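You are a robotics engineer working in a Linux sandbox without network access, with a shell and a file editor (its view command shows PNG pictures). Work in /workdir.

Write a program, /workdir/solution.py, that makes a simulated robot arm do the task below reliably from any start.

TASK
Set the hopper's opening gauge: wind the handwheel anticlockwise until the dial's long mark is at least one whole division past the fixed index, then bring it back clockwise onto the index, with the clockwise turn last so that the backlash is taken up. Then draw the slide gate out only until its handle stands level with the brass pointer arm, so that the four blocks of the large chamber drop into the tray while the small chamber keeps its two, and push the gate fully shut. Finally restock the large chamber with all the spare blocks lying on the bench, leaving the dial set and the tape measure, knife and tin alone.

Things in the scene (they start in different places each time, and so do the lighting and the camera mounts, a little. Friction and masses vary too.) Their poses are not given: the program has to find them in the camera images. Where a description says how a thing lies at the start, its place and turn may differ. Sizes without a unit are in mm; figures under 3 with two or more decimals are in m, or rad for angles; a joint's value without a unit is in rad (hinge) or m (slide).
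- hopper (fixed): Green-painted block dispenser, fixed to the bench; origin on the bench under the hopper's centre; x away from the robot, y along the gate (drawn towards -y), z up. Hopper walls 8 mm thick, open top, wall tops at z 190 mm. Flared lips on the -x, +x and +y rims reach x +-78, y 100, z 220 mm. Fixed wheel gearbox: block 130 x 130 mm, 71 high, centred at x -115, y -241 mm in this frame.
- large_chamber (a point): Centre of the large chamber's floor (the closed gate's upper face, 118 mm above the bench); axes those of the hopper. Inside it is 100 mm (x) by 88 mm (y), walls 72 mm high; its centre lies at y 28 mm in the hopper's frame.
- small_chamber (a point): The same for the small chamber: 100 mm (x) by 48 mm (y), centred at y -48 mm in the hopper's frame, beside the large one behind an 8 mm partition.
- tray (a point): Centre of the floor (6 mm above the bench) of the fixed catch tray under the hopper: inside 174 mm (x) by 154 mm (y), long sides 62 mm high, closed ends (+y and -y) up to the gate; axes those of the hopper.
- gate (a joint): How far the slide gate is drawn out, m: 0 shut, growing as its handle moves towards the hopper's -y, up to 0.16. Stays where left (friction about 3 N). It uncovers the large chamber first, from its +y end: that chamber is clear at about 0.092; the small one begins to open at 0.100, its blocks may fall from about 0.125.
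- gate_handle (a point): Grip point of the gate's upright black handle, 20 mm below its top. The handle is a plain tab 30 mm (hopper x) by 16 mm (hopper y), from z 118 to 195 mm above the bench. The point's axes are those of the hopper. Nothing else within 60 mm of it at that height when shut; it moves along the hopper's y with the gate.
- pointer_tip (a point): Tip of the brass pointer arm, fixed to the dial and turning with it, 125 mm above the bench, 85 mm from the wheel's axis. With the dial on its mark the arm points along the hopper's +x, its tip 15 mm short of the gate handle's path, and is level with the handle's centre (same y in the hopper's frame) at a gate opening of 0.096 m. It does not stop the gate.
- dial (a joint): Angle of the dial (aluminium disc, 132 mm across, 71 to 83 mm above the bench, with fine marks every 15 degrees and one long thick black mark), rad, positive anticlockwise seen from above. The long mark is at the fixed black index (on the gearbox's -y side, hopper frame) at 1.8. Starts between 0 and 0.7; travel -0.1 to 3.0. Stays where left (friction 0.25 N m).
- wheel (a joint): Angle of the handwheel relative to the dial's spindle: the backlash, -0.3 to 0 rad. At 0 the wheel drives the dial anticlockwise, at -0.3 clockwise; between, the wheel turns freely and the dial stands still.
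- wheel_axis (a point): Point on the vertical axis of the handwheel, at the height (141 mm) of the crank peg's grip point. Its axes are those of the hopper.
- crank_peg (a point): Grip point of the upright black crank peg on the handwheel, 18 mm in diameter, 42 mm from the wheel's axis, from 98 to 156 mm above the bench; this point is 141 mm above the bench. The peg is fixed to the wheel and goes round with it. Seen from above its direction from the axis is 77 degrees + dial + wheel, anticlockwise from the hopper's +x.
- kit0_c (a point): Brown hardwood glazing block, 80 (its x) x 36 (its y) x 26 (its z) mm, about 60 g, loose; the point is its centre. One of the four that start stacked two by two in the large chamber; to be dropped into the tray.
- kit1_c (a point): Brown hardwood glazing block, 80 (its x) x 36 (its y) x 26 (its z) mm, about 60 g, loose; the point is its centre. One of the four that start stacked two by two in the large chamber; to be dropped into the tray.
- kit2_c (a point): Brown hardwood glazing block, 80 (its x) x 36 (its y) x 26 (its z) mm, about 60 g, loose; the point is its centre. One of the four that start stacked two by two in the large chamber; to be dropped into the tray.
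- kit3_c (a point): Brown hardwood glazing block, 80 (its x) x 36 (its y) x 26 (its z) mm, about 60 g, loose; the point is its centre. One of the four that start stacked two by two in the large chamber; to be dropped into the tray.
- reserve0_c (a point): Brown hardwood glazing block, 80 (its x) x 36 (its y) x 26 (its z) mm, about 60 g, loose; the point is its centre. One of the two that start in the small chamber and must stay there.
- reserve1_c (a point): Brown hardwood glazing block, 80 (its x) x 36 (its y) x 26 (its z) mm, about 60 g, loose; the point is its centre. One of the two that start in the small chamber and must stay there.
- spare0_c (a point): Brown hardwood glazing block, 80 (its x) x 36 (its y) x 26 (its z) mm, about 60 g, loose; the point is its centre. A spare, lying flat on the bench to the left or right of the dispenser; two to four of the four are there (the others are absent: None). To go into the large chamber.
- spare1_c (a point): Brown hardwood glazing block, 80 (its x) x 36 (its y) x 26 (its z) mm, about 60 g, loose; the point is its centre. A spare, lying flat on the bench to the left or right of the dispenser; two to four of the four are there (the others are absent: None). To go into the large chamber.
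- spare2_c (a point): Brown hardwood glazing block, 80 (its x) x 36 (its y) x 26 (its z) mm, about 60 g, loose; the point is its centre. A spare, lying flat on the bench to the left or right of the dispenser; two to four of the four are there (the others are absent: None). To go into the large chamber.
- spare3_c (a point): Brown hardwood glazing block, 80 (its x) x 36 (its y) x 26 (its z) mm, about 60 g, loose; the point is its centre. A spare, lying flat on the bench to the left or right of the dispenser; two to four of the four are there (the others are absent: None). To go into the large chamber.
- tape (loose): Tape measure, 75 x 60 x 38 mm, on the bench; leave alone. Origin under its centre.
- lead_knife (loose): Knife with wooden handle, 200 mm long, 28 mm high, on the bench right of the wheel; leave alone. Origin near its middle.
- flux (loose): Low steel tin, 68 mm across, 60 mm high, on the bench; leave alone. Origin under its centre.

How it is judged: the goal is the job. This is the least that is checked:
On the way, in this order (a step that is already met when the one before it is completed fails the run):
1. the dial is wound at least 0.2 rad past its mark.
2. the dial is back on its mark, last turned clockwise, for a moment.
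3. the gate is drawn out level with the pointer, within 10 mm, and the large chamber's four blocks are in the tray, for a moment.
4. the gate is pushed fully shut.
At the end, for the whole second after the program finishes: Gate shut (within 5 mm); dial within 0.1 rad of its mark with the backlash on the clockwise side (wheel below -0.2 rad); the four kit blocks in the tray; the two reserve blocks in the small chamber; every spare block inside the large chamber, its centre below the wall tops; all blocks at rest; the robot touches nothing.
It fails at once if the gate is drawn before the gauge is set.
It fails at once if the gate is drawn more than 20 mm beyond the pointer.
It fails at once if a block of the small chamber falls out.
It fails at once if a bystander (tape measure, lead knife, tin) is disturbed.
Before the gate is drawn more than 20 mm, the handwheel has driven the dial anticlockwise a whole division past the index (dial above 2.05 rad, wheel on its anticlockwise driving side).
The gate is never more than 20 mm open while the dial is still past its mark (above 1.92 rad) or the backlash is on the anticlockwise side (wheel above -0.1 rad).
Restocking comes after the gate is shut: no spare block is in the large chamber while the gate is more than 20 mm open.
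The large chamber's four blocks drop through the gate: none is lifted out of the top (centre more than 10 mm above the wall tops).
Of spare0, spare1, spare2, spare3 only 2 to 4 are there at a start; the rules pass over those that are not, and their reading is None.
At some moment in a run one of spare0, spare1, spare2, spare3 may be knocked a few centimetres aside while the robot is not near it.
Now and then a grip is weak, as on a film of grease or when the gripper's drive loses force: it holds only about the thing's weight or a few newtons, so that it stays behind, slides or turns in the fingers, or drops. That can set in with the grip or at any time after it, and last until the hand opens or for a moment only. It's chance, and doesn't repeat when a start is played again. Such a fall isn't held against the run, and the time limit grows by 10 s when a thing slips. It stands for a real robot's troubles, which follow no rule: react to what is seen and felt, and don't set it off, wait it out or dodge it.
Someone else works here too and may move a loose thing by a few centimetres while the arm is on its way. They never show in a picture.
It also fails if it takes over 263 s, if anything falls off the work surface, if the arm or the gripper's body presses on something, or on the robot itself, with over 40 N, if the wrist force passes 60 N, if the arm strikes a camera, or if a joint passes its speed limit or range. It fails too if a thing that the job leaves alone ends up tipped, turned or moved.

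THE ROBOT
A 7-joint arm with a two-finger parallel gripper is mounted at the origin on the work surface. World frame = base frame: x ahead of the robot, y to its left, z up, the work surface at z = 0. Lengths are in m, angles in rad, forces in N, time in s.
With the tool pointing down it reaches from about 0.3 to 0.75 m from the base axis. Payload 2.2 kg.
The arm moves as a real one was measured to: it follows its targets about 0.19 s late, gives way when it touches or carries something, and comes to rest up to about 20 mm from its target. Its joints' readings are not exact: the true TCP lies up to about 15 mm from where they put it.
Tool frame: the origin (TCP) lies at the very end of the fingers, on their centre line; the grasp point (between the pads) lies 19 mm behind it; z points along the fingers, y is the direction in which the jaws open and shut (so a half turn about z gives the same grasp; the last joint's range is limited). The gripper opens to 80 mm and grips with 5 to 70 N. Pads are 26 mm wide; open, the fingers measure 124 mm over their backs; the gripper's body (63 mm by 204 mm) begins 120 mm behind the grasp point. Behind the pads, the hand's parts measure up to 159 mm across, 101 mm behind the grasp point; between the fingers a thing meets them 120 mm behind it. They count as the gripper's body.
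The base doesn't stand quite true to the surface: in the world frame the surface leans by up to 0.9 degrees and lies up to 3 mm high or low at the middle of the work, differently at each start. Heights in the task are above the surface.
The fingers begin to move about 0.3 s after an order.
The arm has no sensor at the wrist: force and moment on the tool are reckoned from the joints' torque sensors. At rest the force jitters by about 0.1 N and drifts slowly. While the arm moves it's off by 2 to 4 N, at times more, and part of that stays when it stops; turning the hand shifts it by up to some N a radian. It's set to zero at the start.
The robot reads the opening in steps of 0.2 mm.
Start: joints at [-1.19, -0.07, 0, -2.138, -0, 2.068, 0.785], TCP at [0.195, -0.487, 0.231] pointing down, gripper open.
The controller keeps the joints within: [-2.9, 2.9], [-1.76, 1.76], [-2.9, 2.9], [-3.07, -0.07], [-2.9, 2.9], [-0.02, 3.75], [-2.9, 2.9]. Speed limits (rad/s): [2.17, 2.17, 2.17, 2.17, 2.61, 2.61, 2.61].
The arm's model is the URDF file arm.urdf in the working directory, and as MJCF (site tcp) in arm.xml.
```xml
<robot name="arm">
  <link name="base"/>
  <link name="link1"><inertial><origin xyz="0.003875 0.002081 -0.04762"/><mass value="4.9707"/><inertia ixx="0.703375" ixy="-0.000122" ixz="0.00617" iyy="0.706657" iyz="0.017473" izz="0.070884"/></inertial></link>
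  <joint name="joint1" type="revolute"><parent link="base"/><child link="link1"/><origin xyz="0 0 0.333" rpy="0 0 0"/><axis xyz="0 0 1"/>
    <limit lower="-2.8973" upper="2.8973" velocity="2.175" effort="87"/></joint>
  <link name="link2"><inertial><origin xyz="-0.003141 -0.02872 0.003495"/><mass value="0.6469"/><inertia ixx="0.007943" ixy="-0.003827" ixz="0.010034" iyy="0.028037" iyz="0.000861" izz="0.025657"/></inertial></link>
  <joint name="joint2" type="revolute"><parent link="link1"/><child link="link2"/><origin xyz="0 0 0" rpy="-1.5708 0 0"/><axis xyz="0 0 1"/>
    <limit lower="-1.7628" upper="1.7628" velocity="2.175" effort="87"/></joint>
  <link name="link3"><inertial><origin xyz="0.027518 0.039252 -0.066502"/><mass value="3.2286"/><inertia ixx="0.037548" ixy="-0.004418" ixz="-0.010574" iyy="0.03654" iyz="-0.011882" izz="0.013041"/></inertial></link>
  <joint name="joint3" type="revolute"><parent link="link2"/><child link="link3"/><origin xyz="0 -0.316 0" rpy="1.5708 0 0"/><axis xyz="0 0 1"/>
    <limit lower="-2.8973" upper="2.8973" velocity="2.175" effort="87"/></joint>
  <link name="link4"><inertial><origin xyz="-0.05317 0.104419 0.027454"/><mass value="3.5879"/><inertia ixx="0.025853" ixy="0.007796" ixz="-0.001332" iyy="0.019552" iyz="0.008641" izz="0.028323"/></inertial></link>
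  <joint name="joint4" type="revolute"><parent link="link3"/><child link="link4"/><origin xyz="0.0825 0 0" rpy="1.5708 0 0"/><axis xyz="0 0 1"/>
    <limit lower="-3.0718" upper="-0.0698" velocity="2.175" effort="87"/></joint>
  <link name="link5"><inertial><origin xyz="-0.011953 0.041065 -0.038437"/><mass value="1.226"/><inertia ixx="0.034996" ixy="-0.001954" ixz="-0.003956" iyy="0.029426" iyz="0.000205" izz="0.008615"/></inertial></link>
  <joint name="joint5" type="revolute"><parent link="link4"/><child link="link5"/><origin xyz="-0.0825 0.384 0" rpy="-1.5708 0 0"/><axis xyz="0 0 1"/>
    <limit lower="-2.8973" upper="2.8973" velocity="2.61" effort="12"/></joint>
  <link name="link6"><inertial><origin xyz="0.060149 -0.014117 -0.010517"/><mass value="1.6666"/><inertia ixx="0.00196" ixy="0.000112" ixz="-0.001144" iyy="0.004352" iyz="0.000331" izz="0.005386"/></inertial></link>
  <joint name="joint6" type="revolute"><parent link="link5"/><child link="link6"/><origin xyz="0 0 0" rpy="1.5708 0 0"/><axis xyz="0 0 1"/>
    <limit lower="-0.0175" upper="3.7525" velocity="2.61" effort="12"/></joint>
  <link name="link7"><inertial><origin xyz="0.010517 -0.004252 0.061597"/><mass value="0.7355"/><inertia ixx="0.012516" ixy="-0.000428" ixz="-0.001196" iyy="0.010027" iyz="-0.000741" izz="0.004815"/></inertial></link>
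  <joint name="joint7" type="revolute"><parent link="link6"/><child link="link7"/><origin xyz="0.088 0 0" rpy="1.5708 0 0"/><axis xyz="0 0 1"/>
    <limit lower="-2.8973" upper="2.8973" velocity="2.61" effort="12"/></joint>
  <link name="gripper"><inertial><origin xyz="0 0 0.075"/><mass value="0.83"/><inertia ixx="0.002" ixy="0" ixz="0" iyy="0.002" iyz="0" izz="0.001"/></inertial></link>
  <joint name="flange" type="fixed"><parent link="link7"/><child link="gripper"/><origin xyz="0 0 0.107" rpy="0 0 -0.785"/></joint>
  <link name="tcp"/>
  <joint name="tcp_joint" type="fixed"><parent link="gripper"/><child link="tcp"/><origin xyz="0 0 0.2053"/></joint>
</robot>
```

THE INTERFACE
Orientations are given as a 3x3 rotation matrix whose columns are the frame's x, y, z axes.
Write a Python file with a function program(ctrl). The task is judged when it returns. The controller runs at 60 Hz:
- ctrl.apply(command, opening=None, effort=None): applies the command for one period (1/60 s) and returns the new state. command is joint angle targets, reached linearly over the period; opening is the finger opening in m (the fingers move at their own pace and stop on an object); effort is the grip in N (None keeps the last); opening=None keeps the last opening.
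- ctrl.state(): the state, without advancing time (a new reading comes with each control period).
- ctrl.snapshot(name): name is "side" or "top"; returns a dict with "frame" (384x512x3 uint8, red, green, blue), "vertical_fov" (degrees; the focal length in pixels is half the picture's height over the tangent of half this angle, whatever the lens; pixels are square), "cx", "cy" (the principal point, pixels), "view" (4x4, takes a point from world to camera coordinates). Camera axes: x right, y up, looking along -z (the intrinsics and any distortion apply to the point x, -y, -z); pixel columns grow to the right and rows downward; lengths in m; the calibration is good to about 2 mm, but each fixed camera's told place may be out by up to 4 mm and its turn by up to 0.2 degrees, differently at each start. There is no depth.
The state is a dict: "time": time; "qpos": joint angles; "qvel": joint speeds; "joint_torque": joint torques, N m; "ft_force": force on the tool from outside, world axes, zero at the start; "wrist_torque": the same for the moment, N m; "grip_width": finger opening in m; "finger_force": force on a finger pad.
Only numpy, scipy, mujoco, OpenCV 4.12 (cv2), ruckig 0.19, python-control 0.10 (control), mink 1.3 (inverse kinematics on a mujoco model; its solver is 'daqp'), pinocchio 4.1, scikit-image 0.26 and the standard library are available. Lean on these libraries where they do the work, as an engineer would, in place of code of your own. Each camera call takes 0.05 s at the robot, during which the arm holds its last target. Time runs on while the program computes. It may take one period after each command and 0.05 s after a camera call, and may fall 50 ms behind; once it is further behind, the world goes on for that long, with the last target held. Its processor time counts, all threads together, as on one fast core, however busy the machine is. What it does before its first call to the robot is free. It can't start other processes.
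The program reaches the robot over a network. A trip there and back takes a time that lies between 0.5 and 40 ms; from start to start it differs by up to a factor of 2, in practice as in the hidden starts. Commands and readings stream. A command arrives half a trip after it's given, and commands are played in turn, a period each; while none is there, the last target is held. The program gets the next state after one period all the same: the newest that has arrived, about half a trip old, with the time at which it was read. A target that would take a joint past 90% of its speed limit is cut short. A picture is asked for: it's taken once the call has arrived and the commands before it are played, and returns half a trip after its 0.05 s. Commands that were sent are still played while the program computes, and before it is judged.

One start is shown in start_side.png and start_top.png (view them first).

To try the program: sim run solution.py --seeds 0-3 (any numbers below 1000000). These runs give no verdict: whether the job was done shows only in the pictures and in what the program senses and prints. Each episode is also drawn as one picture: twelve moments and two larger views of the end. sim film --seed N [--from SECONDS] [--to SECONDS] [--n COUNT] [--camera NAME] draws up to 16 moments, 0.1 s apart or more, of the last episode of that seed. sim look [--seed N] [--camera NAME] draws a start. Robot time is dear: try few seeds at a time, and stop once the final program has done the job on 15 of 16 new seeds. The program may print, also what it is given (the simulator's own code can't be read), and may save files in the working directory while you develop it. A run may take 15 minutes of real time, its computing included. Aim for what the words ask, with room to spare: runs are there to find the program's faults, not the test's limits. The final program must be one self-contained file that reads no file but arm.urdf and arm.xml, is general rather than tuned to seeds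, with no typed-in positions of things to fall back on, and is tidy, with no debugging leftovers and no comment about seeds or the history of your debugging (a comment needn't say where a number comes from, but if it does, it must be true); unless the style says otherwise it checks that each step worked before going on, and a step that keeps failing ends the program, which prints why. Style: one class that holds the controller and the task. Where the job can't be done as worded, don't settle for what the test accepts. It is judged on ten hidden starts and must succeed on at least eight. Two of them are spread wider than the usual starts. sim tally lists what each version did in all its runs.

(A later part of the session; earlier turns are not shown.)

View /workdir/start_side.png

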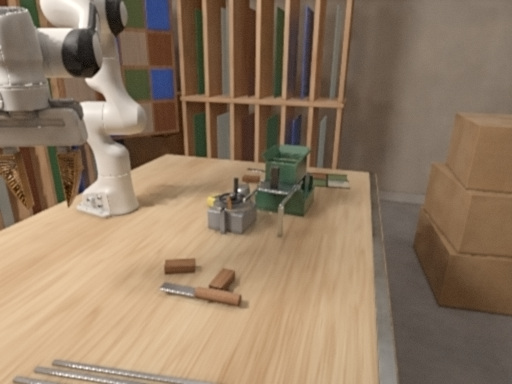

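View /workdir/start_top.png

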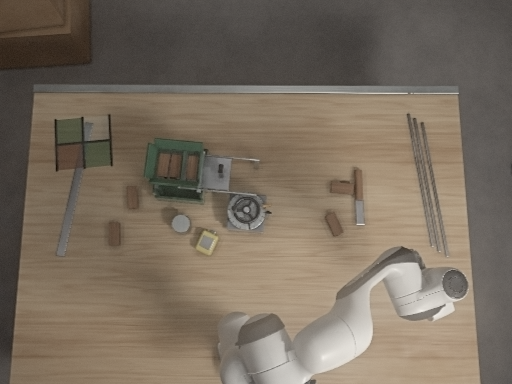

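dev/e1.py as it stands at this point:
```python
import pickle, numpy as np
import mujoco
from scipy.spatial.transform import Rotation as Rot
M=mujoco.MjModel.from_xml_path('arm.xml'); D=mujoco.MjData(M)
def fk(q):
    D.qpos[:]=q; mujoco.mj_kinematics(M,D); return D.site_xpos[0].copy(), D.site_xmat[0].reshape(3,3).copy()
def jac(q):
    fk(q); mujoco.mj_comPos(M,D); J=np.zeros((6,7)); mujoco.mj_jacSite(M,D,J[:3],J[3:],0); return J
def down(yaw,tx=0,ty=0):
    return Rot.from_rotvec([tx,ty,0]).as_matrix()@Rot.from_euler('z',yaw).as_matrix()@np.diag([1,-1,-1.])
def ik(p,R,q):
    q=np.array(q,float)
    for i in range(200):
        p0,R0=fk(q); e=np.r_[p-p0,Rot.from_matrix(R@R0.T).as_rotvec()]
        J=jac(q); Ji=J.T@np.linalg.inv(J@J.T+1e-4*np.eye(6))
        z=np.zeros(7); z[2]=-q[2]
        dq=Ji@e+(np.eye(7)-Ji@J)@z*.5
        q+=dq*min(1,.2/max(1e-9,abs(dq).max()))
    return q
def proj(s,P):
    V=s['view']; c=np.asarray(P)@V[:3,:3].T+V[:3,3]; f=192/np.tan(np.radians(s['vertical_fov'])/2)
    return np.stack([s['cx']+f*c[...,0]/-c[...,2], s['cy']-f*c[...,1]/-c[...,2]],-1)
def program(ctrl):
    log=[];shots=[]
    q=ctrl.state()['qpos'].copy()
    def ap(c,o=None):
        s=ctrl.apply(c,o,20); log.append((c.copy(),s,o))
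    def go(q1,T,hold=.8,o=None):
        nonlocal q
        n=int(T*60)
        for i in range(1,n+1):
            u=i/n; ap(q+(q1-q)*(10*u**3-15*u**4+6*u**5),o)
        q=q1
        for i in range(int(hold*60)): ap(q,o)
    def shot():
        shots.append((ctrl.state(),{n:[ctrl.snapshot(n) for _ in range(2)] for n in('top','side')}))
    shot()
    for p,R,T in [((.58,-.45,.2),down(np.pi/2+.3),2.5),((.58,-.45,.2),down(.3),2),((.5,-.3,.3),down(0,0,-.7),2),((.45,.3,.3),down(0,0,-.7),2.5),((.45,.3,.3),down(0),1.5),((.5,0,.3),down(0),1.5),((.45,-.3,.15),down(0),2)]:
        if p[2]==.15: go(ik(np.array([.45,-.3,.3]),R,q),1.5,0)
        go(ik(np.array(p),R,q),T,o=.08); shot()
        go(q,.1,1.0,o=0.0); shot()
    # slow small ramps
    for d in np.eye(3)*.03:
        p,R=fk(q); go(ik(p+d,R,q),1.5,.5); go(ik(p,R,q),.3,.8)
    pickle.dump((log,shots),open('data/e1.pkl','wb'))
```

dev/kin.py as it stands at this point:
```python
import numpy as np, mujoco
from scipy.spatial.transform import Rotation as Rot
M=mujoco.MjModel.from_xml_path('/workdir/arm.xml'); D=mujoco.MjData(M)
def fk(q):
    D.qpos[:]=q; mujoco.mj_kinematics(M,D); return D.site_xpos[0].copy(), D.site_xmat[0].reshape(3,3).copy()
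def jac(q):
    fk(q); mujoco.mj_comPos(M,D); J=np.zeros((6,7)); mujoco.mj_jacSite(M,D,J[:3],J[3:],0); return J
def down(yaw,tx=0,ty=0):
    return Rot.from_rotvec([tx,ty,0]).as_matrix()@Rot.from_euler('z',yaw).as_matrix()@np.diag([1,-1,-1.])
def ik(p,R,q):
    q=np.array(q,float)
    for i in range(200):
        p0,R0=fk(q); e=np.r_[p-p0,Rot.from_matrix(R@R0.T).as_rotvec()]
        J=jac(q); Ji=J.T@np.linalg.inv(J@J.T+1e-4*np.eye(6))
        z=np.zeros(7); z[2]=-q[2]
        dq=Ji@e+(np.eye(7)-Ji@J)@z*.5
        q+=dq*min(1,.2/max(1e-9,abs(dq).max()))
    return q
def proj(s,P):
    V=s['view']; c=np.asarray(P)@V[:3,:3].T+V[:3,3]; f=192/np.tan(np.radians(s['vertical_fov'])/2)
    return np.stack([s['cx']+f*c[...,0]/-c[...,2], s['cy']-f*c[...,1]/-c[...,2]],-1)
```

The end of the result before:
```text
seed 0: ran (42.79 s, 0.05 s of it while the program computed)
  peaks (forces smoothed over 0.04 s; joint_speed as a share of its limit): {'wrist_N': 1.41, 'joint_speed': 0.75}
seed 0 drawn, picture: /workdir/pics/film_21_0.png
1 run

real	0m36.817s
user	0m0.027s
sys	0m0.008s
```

```bash
cd /workdir; python -c "import matplotlib" ; cat > dev/plot.py <<'E'
import numpy as np, cv2
def plot(panels,fn,W=1500,H=170):
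    ims=[];cols=[(200,0,0),(0,140,0),(0,0,220),(0,150,200),(180,0,180),(150,150,0),(0,0,0)]
    for name,t,Y in panels:
        Y=np.array(Y).reshape(len(t),-1);t=np.array(t);im=np.full((H,W,3),255,np.uint8)
        lo,hi=Y.min(),Y.max()+1e-9
        X=(t-t[0])/(t[-1]-t[0])*(W-1)
        fy=lambda y:(H-5-(y-lo)/(hi-lo)*(H-10))
        st=1 if t[-1]-t[0]<50 else 5
        for k in np.arange(np.ceil(t[0]/st)*st,t[-1],st):
            x=int((k-t[0])/(t[-1]-t[0])*(W-1));cv2.line(im,(x,0),(x,H),(230,230,230));cv2.putText(im,'%d'%k,(x,H-3),0,.3,(90,90,90))
        if lo<0<hi: cv2.line(im,(0,int(fy(0))),(W,int(fy(0))),(180,180,180))
        for j in range(Y.shape[1]): cv2.polylines(im,[np.c_[X,fy(Y[:,j])].astype(np.int32)],False,cols[j%7],1,cv2.LINE_AA)
        cv2.putText(im,f'{name} [{lo:.4g},{hi:.4g}]',(5,14),0,.5,(0,0,0));im[-1]=0;ims.append(im)
    cv2.imwrite(fn,np.vstack(ims))
E
cat > /tmp/a.py <<'E'
import sys;sys.path.insert(0,'dev')
from kin import *;from plot import *;import pickle
log,shots=pickle.load(open('data/e1.pkl','rb'))
t=np.array([l[1]['time'] for l in log]);c=np.array([l[0] for l in log]);q=np.array([l[1]['qpos'] for l in log]);v=np.array([l[1]['qvel'] for l in log])
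F=np.array([l[1]['ft_force'] for l in log]);w=np.array([l[1]['grip_width'] for l in log])
e=np.array([fk(a)[0]-fk(b)[0] for a,b in zip(c,q)])
plot([('e%d, v*.15'%j,t,np.c_[c[:,j]-q[:,j],v[:,j]*.15].clip(-.06,.06)) for j in range(7)]+[('ecart',t,e.clip(-.03,.03)),('F',t,F),('w',t,w)],'/tmp/p.png',H=150)
tiles=[]
for s,im in shots[:12]:
    p,R=fk(s['qpos'])
    for n in('side','top'):
        a=np.mean([x['frame'] for x in im[n]],0)[:,:,::-1].astype('uint8');u=proj(im[n][0],p);c0=proj(im[n][0],p-R[:,2]*.07)
        k=2.5;A=np.array([[k,0,190-k*c0[0]],[0,k,190-k*c0[1]]]);b=cv2.warpAffine(a,A,(380,380),flags=cv2.INTER_CUBIC)
        cv2.circle(b,tuple((A@np.r_[u,1]).astype(int)),2,(0,0,255),-1);tiles.append(b)
cv2.imwrite('/tmp/h.png',np.vstack([np.hstack(tiles[i*4:i*4+4]) for i in range(1,6)]))
E
python /tmp/a.py
```

View /tmp/p.png

View /tmp/h.png

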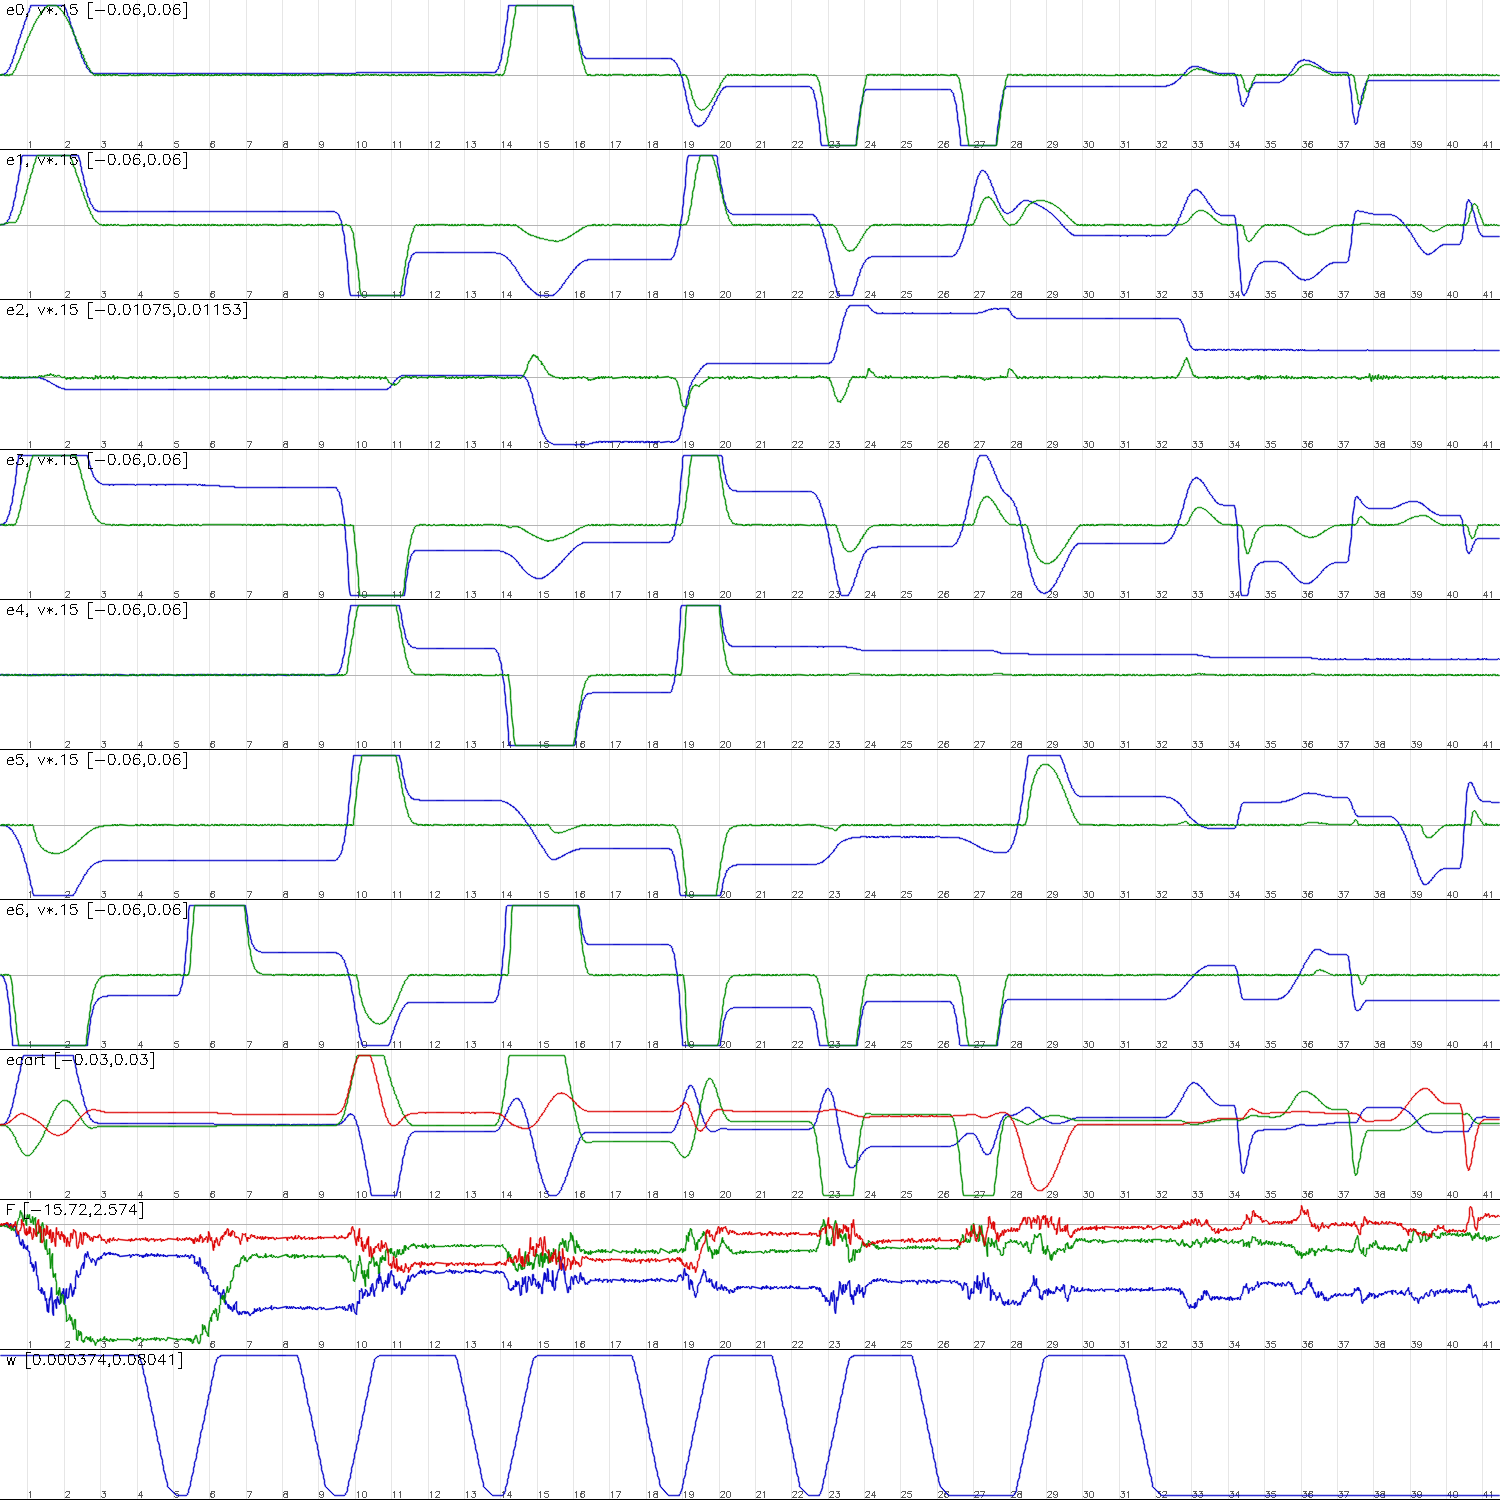

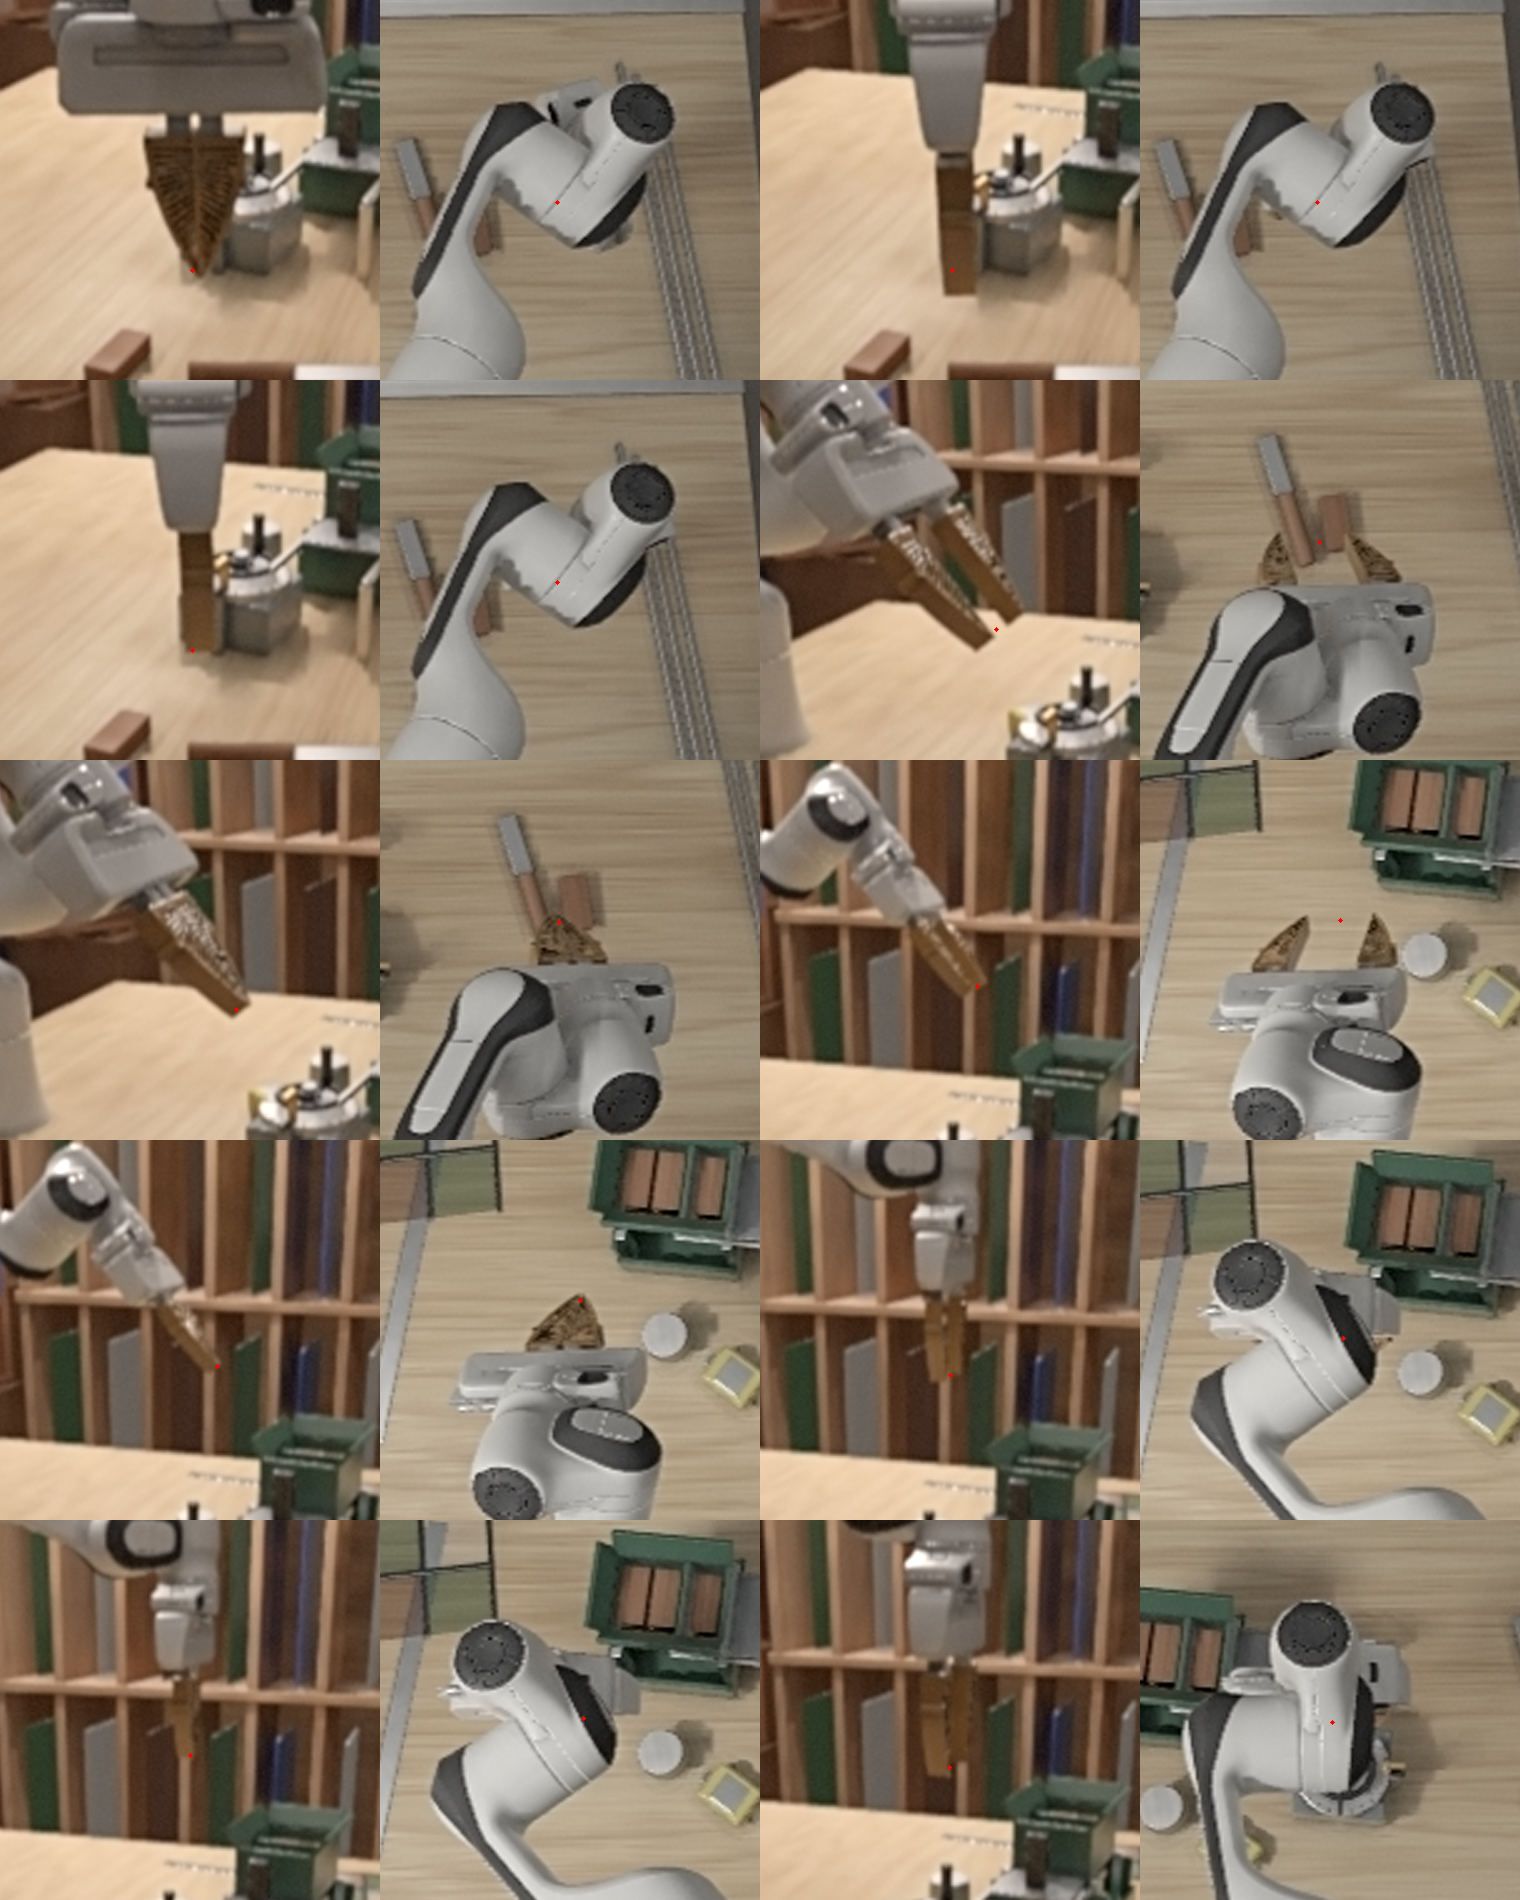

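```bash
cd /workdir; cat > /tmp/a.py <<'E'
import sys;sys.path.insert(0,'dev')
from kin import *;from plot import *;import pickle
from scipy.signal import savgol_filter
from scipy.optimize import least_squares
np.set_printoptions(precision=3,suppress=True,linewidth=150)
log,shots=pickle.load(open('data/e1.pkl','rb'))
t=np.array([l[1]['time'] for l in log]);c=np.array([l[0] for l in log]);q=np.array([l[1]['qpos'] for l in log]);v=np.array([l[1]['qvel'] for l in log])
tau=np.array([l[1]['joint_torque'] for l in log])
print(np.unique(np.diff(t).round(3),return_counts=True))
a=savgol_filter(v,9,2,deriv=1,delta=1/60,axis=0)
J=np.array([jac(x) for x in q]);I=[];G=[]
for x,y,z in zip(q,v,a):
    D.qpos[:]=x;D.qvel[:]=0;D.qacc[:]=0;mujoco.mj_inverse(M,D);g=D.qfrc_inverse.copy()
    D.qvel[:]=y;D.qacc[:]=z;mujoco.mj_inverse(M,D);I.append(D.qfrc_inverse-g);G.append(g)
I=np.array(I);G=np.array(G);n=np.arange(len(t))
mv=abs(v)>.02
def res(x,full=False):
    Kq,Dq,f,b=x[:7],x[7:14],x[14:21],x[21:28];Kx=np.repeat(x[28:30],3);Dx=np.repeat(x[30:32],3)
    e=np.stack([np.interp(n-x[32],n,c[:,j]) for j in range(7)],1)-q
    w=Kx*np.einsum('nij,nj->ni',J,e)-Dx*np.einsum('nij,nj->ni',J,v)
    T=Kq*e-Dq*v+np.einsum('nij,ni->nj',J,w)-I
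    if full: return T
    return np.r_[(T-f*np.sign(v)-b)[mv],(x[:7]-x0[:7])*.3,(x[7:28]-x0[7:28])*.1]
x0=np.r_[40,30,50,25,35,25,10,4,6,5,5,3,2,1,np.ones(7)*.7,np.zeros(7),400,15,37,2,3]
r=least_squares(res,x0);x=r.x;print(x[:28].reshape(4,7),x[28:],np.sqrt(np.mean(r.fun**2)))
T=res(x,True)
plot([('T%d'%j,t,np.c_[T[:,j],np.sign(v[:,j])*mv[:,j]*x[14+j]+x[21+j],tau[:,j]-G[:,j]-I[:,j]]) for j in range(7)],'/tmp/p.png',H=200)
E
python /tmp/a.py
```

View /tmp/p.png

```text
(array([0.017, 0.233, 0.242]), array([2271,    3,   11]))
[[45.778 35.202 49.122  9.014 33.79  28.024  6.079]
 [ 6.379  7.643  7.873  2.598  4.12   2.586  0.828]
 [ 0.566  0.61   0.025  0.529  0.737  0.896  0.155]
 [ 0.072 -0.93   0.192  0.373  0.176 -0.045 -0.007]] [198.801   1.241  23.177   0.198   3.128] 0.2198423746639858
```

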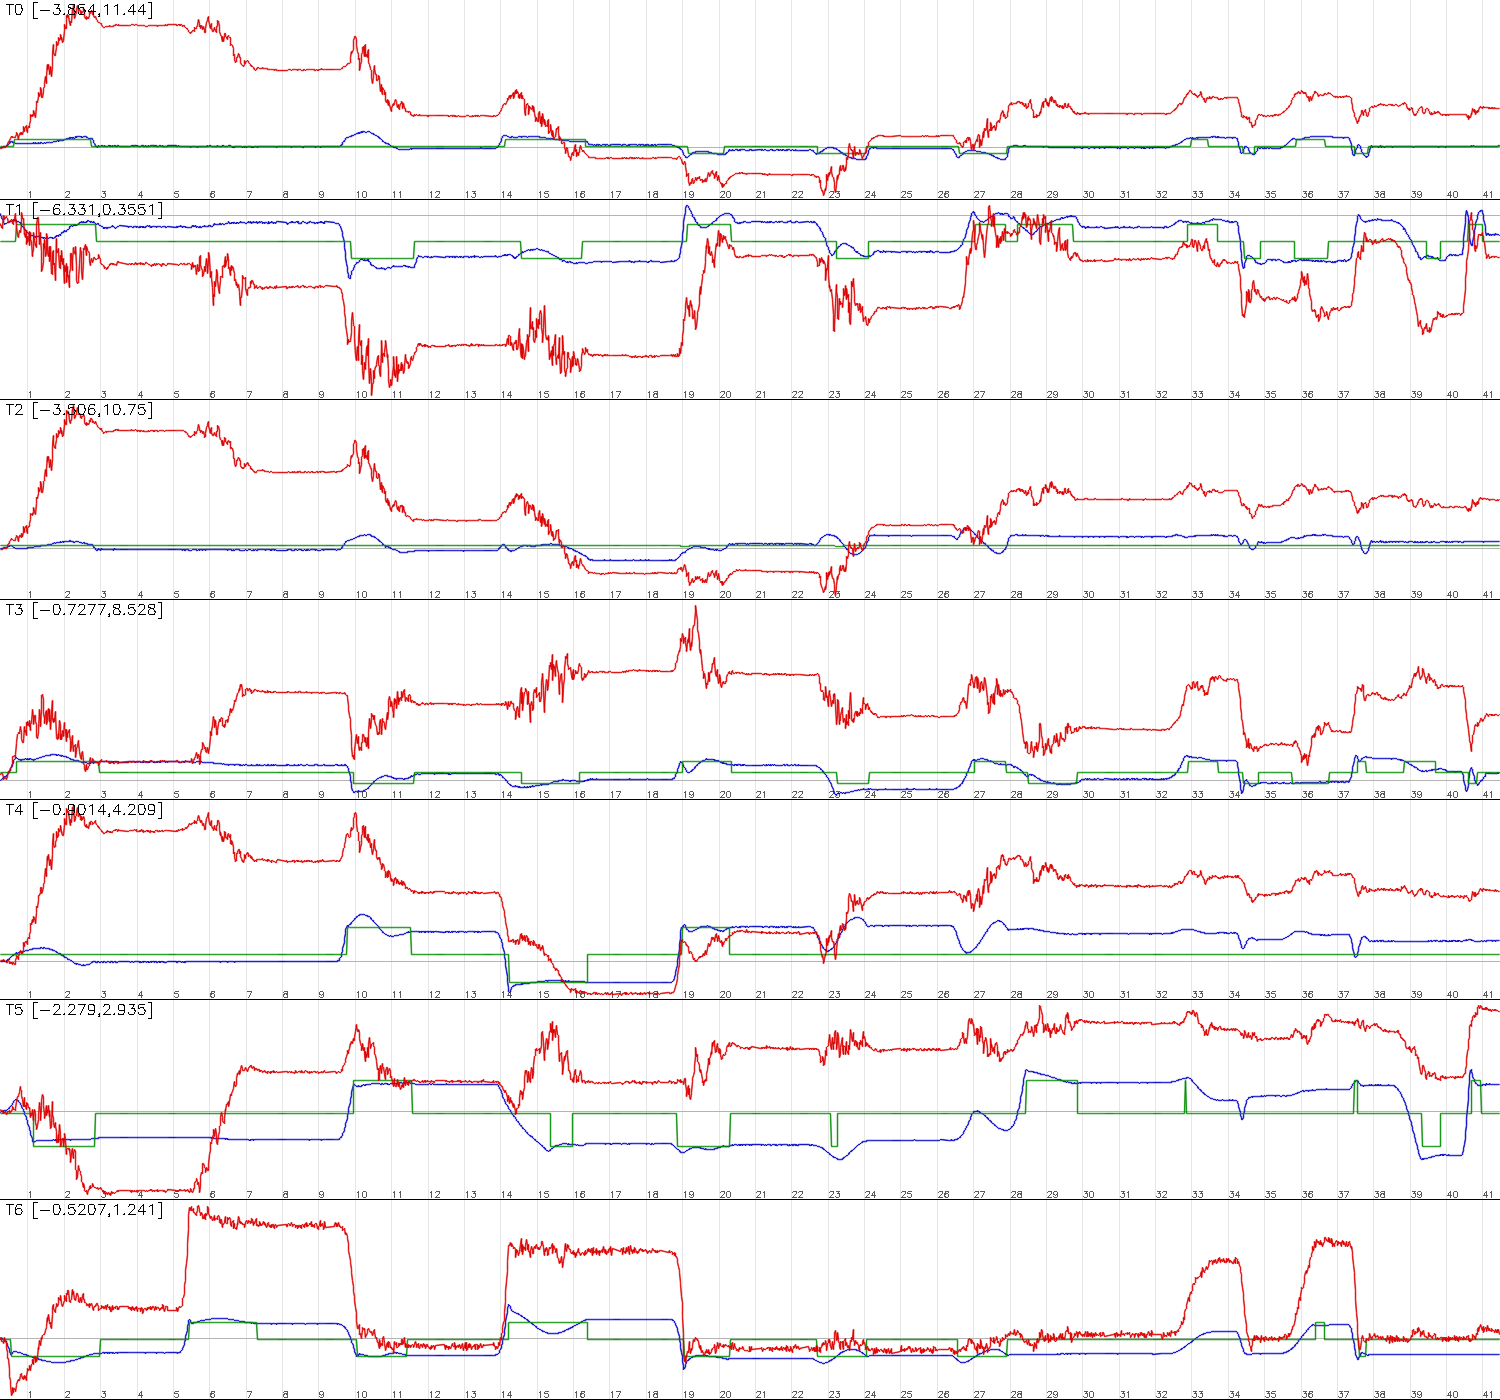

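```bash
cd /workdir; cat > dev/surr.py <<'E'
import numpy as np, mujoco
class Surr:
    def __init__(s,x,q0):
        s.m=mujoco.MjModel.from_xml_path('/workdir/arm.xml');m=s.m;m.opt.gravity[:]=0;m.opt.timestep=1/240
        s.Kq,s.Dq,f,s.b=x[:7],x[7:14],x[14:21],x[21:28];s.Kx=np.repeat(x[28:30],3);s.Dx=np.repeat(x[30:32],3);s.delay=x[32]
        m.dof_frictionloss[:]=np.abs(f);m.dof_solimp[:,:2]=[.99,.999];m.dof_solref[:,0]=.01;m.dof_damping[:]=np.abs(s.Dq)
        s.d=mujoco.MjData(m);s.d.qpos[:]=q0;mujoco.mj_forward(m,s.d);s.J=np.zeros((6,7));s.h=[np.array(q0)]*12;s.ext=np.zeros(6)
    def step(s,c):
        s.h=s.h[1:]+[c];J=s.J;d=s.d
        mujoco.mj_jacSite(s.m,d,J[:3],J[3:],0);K=np.diag(s.Kq)+J.T*s.Kx@J;B=J.T*s.Dx@J
        for k in range(4):
            u=10+(k+1)/4-s.delay-1e-6;i=int(u);cc=s.h[i]+(s.h[i+1]-s.h[i])*(u-i)
            d.qfrc_applied[:]=K@(cc-d.qpos)-B@d.qvel-s.b+J.T@s.ext;mujoco.mj_step(s.m,d)
        return d.qpos.copy(),d.qvel.copy()
E
cat > dev/fit.py <<'E'
import sys;sys.path.insert(0,'dev')
from surr import *;from plot import *;import pickle
from scipy.optimize import least_squares
from multiprocessing import Pool
np.set_printoptions(precision=3,suppress=True,linewidth=150)
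log,shots=pickle.load(open('data/e1.pkl','rb'))
t=np.array([l[1]['time'] for l in log]);c=np.array([l[0] for l in log]);q=np.array([l[1]['qpos'] for l in log])
def sim(x):
    s=Surr(x,q[0]);return np.array([s.step(a)[0] for a in c])
x0=np.r_[40,30,50,25,35,25,10,4,6,5,5,3,2,1,np.ones(7)*.8,np.zeros(7),400,15,37,2,2]
sc=np.r_[x0[:14]*.3,np.ones(14)*.5,200,8,20,1,2]
def res(x): return np.r_[((sim(x)-q)/.002)[::4].ravel(),(x-x0)/sc*3]
P=Pool(4)
def jc(x):
    r=P.map(res,[x]+[x+np.eye(33)[i]*sc[i]*.02 for i in range(33)]);return np.array([(r[i+1]-r[0])/(sc[i]*.02) for i in range(33)]).T
r=least_squares(res,x0,jc,x_scale=sc,max_nfev=15);x=r.x;print(x[:28].reshape(4,7),x[28:],np.sqrt(np.mean(r.fun**2)))
np.save('data/x.npy',x);S=sim(x)
plot([('e%d'%j,t,S[:,j]-q[:,j]) for j in range(7)],'/tmp/p.png',H=120)
E
time OMP_NUM_THREADS=1 python dev/fit.py
```

View /tmp/p.png

```text
[[73.589 46.847 48.497 17.908 59.261 42.432 11.443]
 [ 8.434  8.458  6.834  4.276  4.978  3.264  1.125]
 [ 1.085  1.007 -0.809  0.706  1.317  1.269  0.359]
 [-0.082 -1.112  0.224  0.408  0.297 -0.109  0.005]] [234.144   7.066  16.823   0.945   5.362] 1.0606593089818375

real	0m18.928s
user	0m59.792s
sys	0m0.256s
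```

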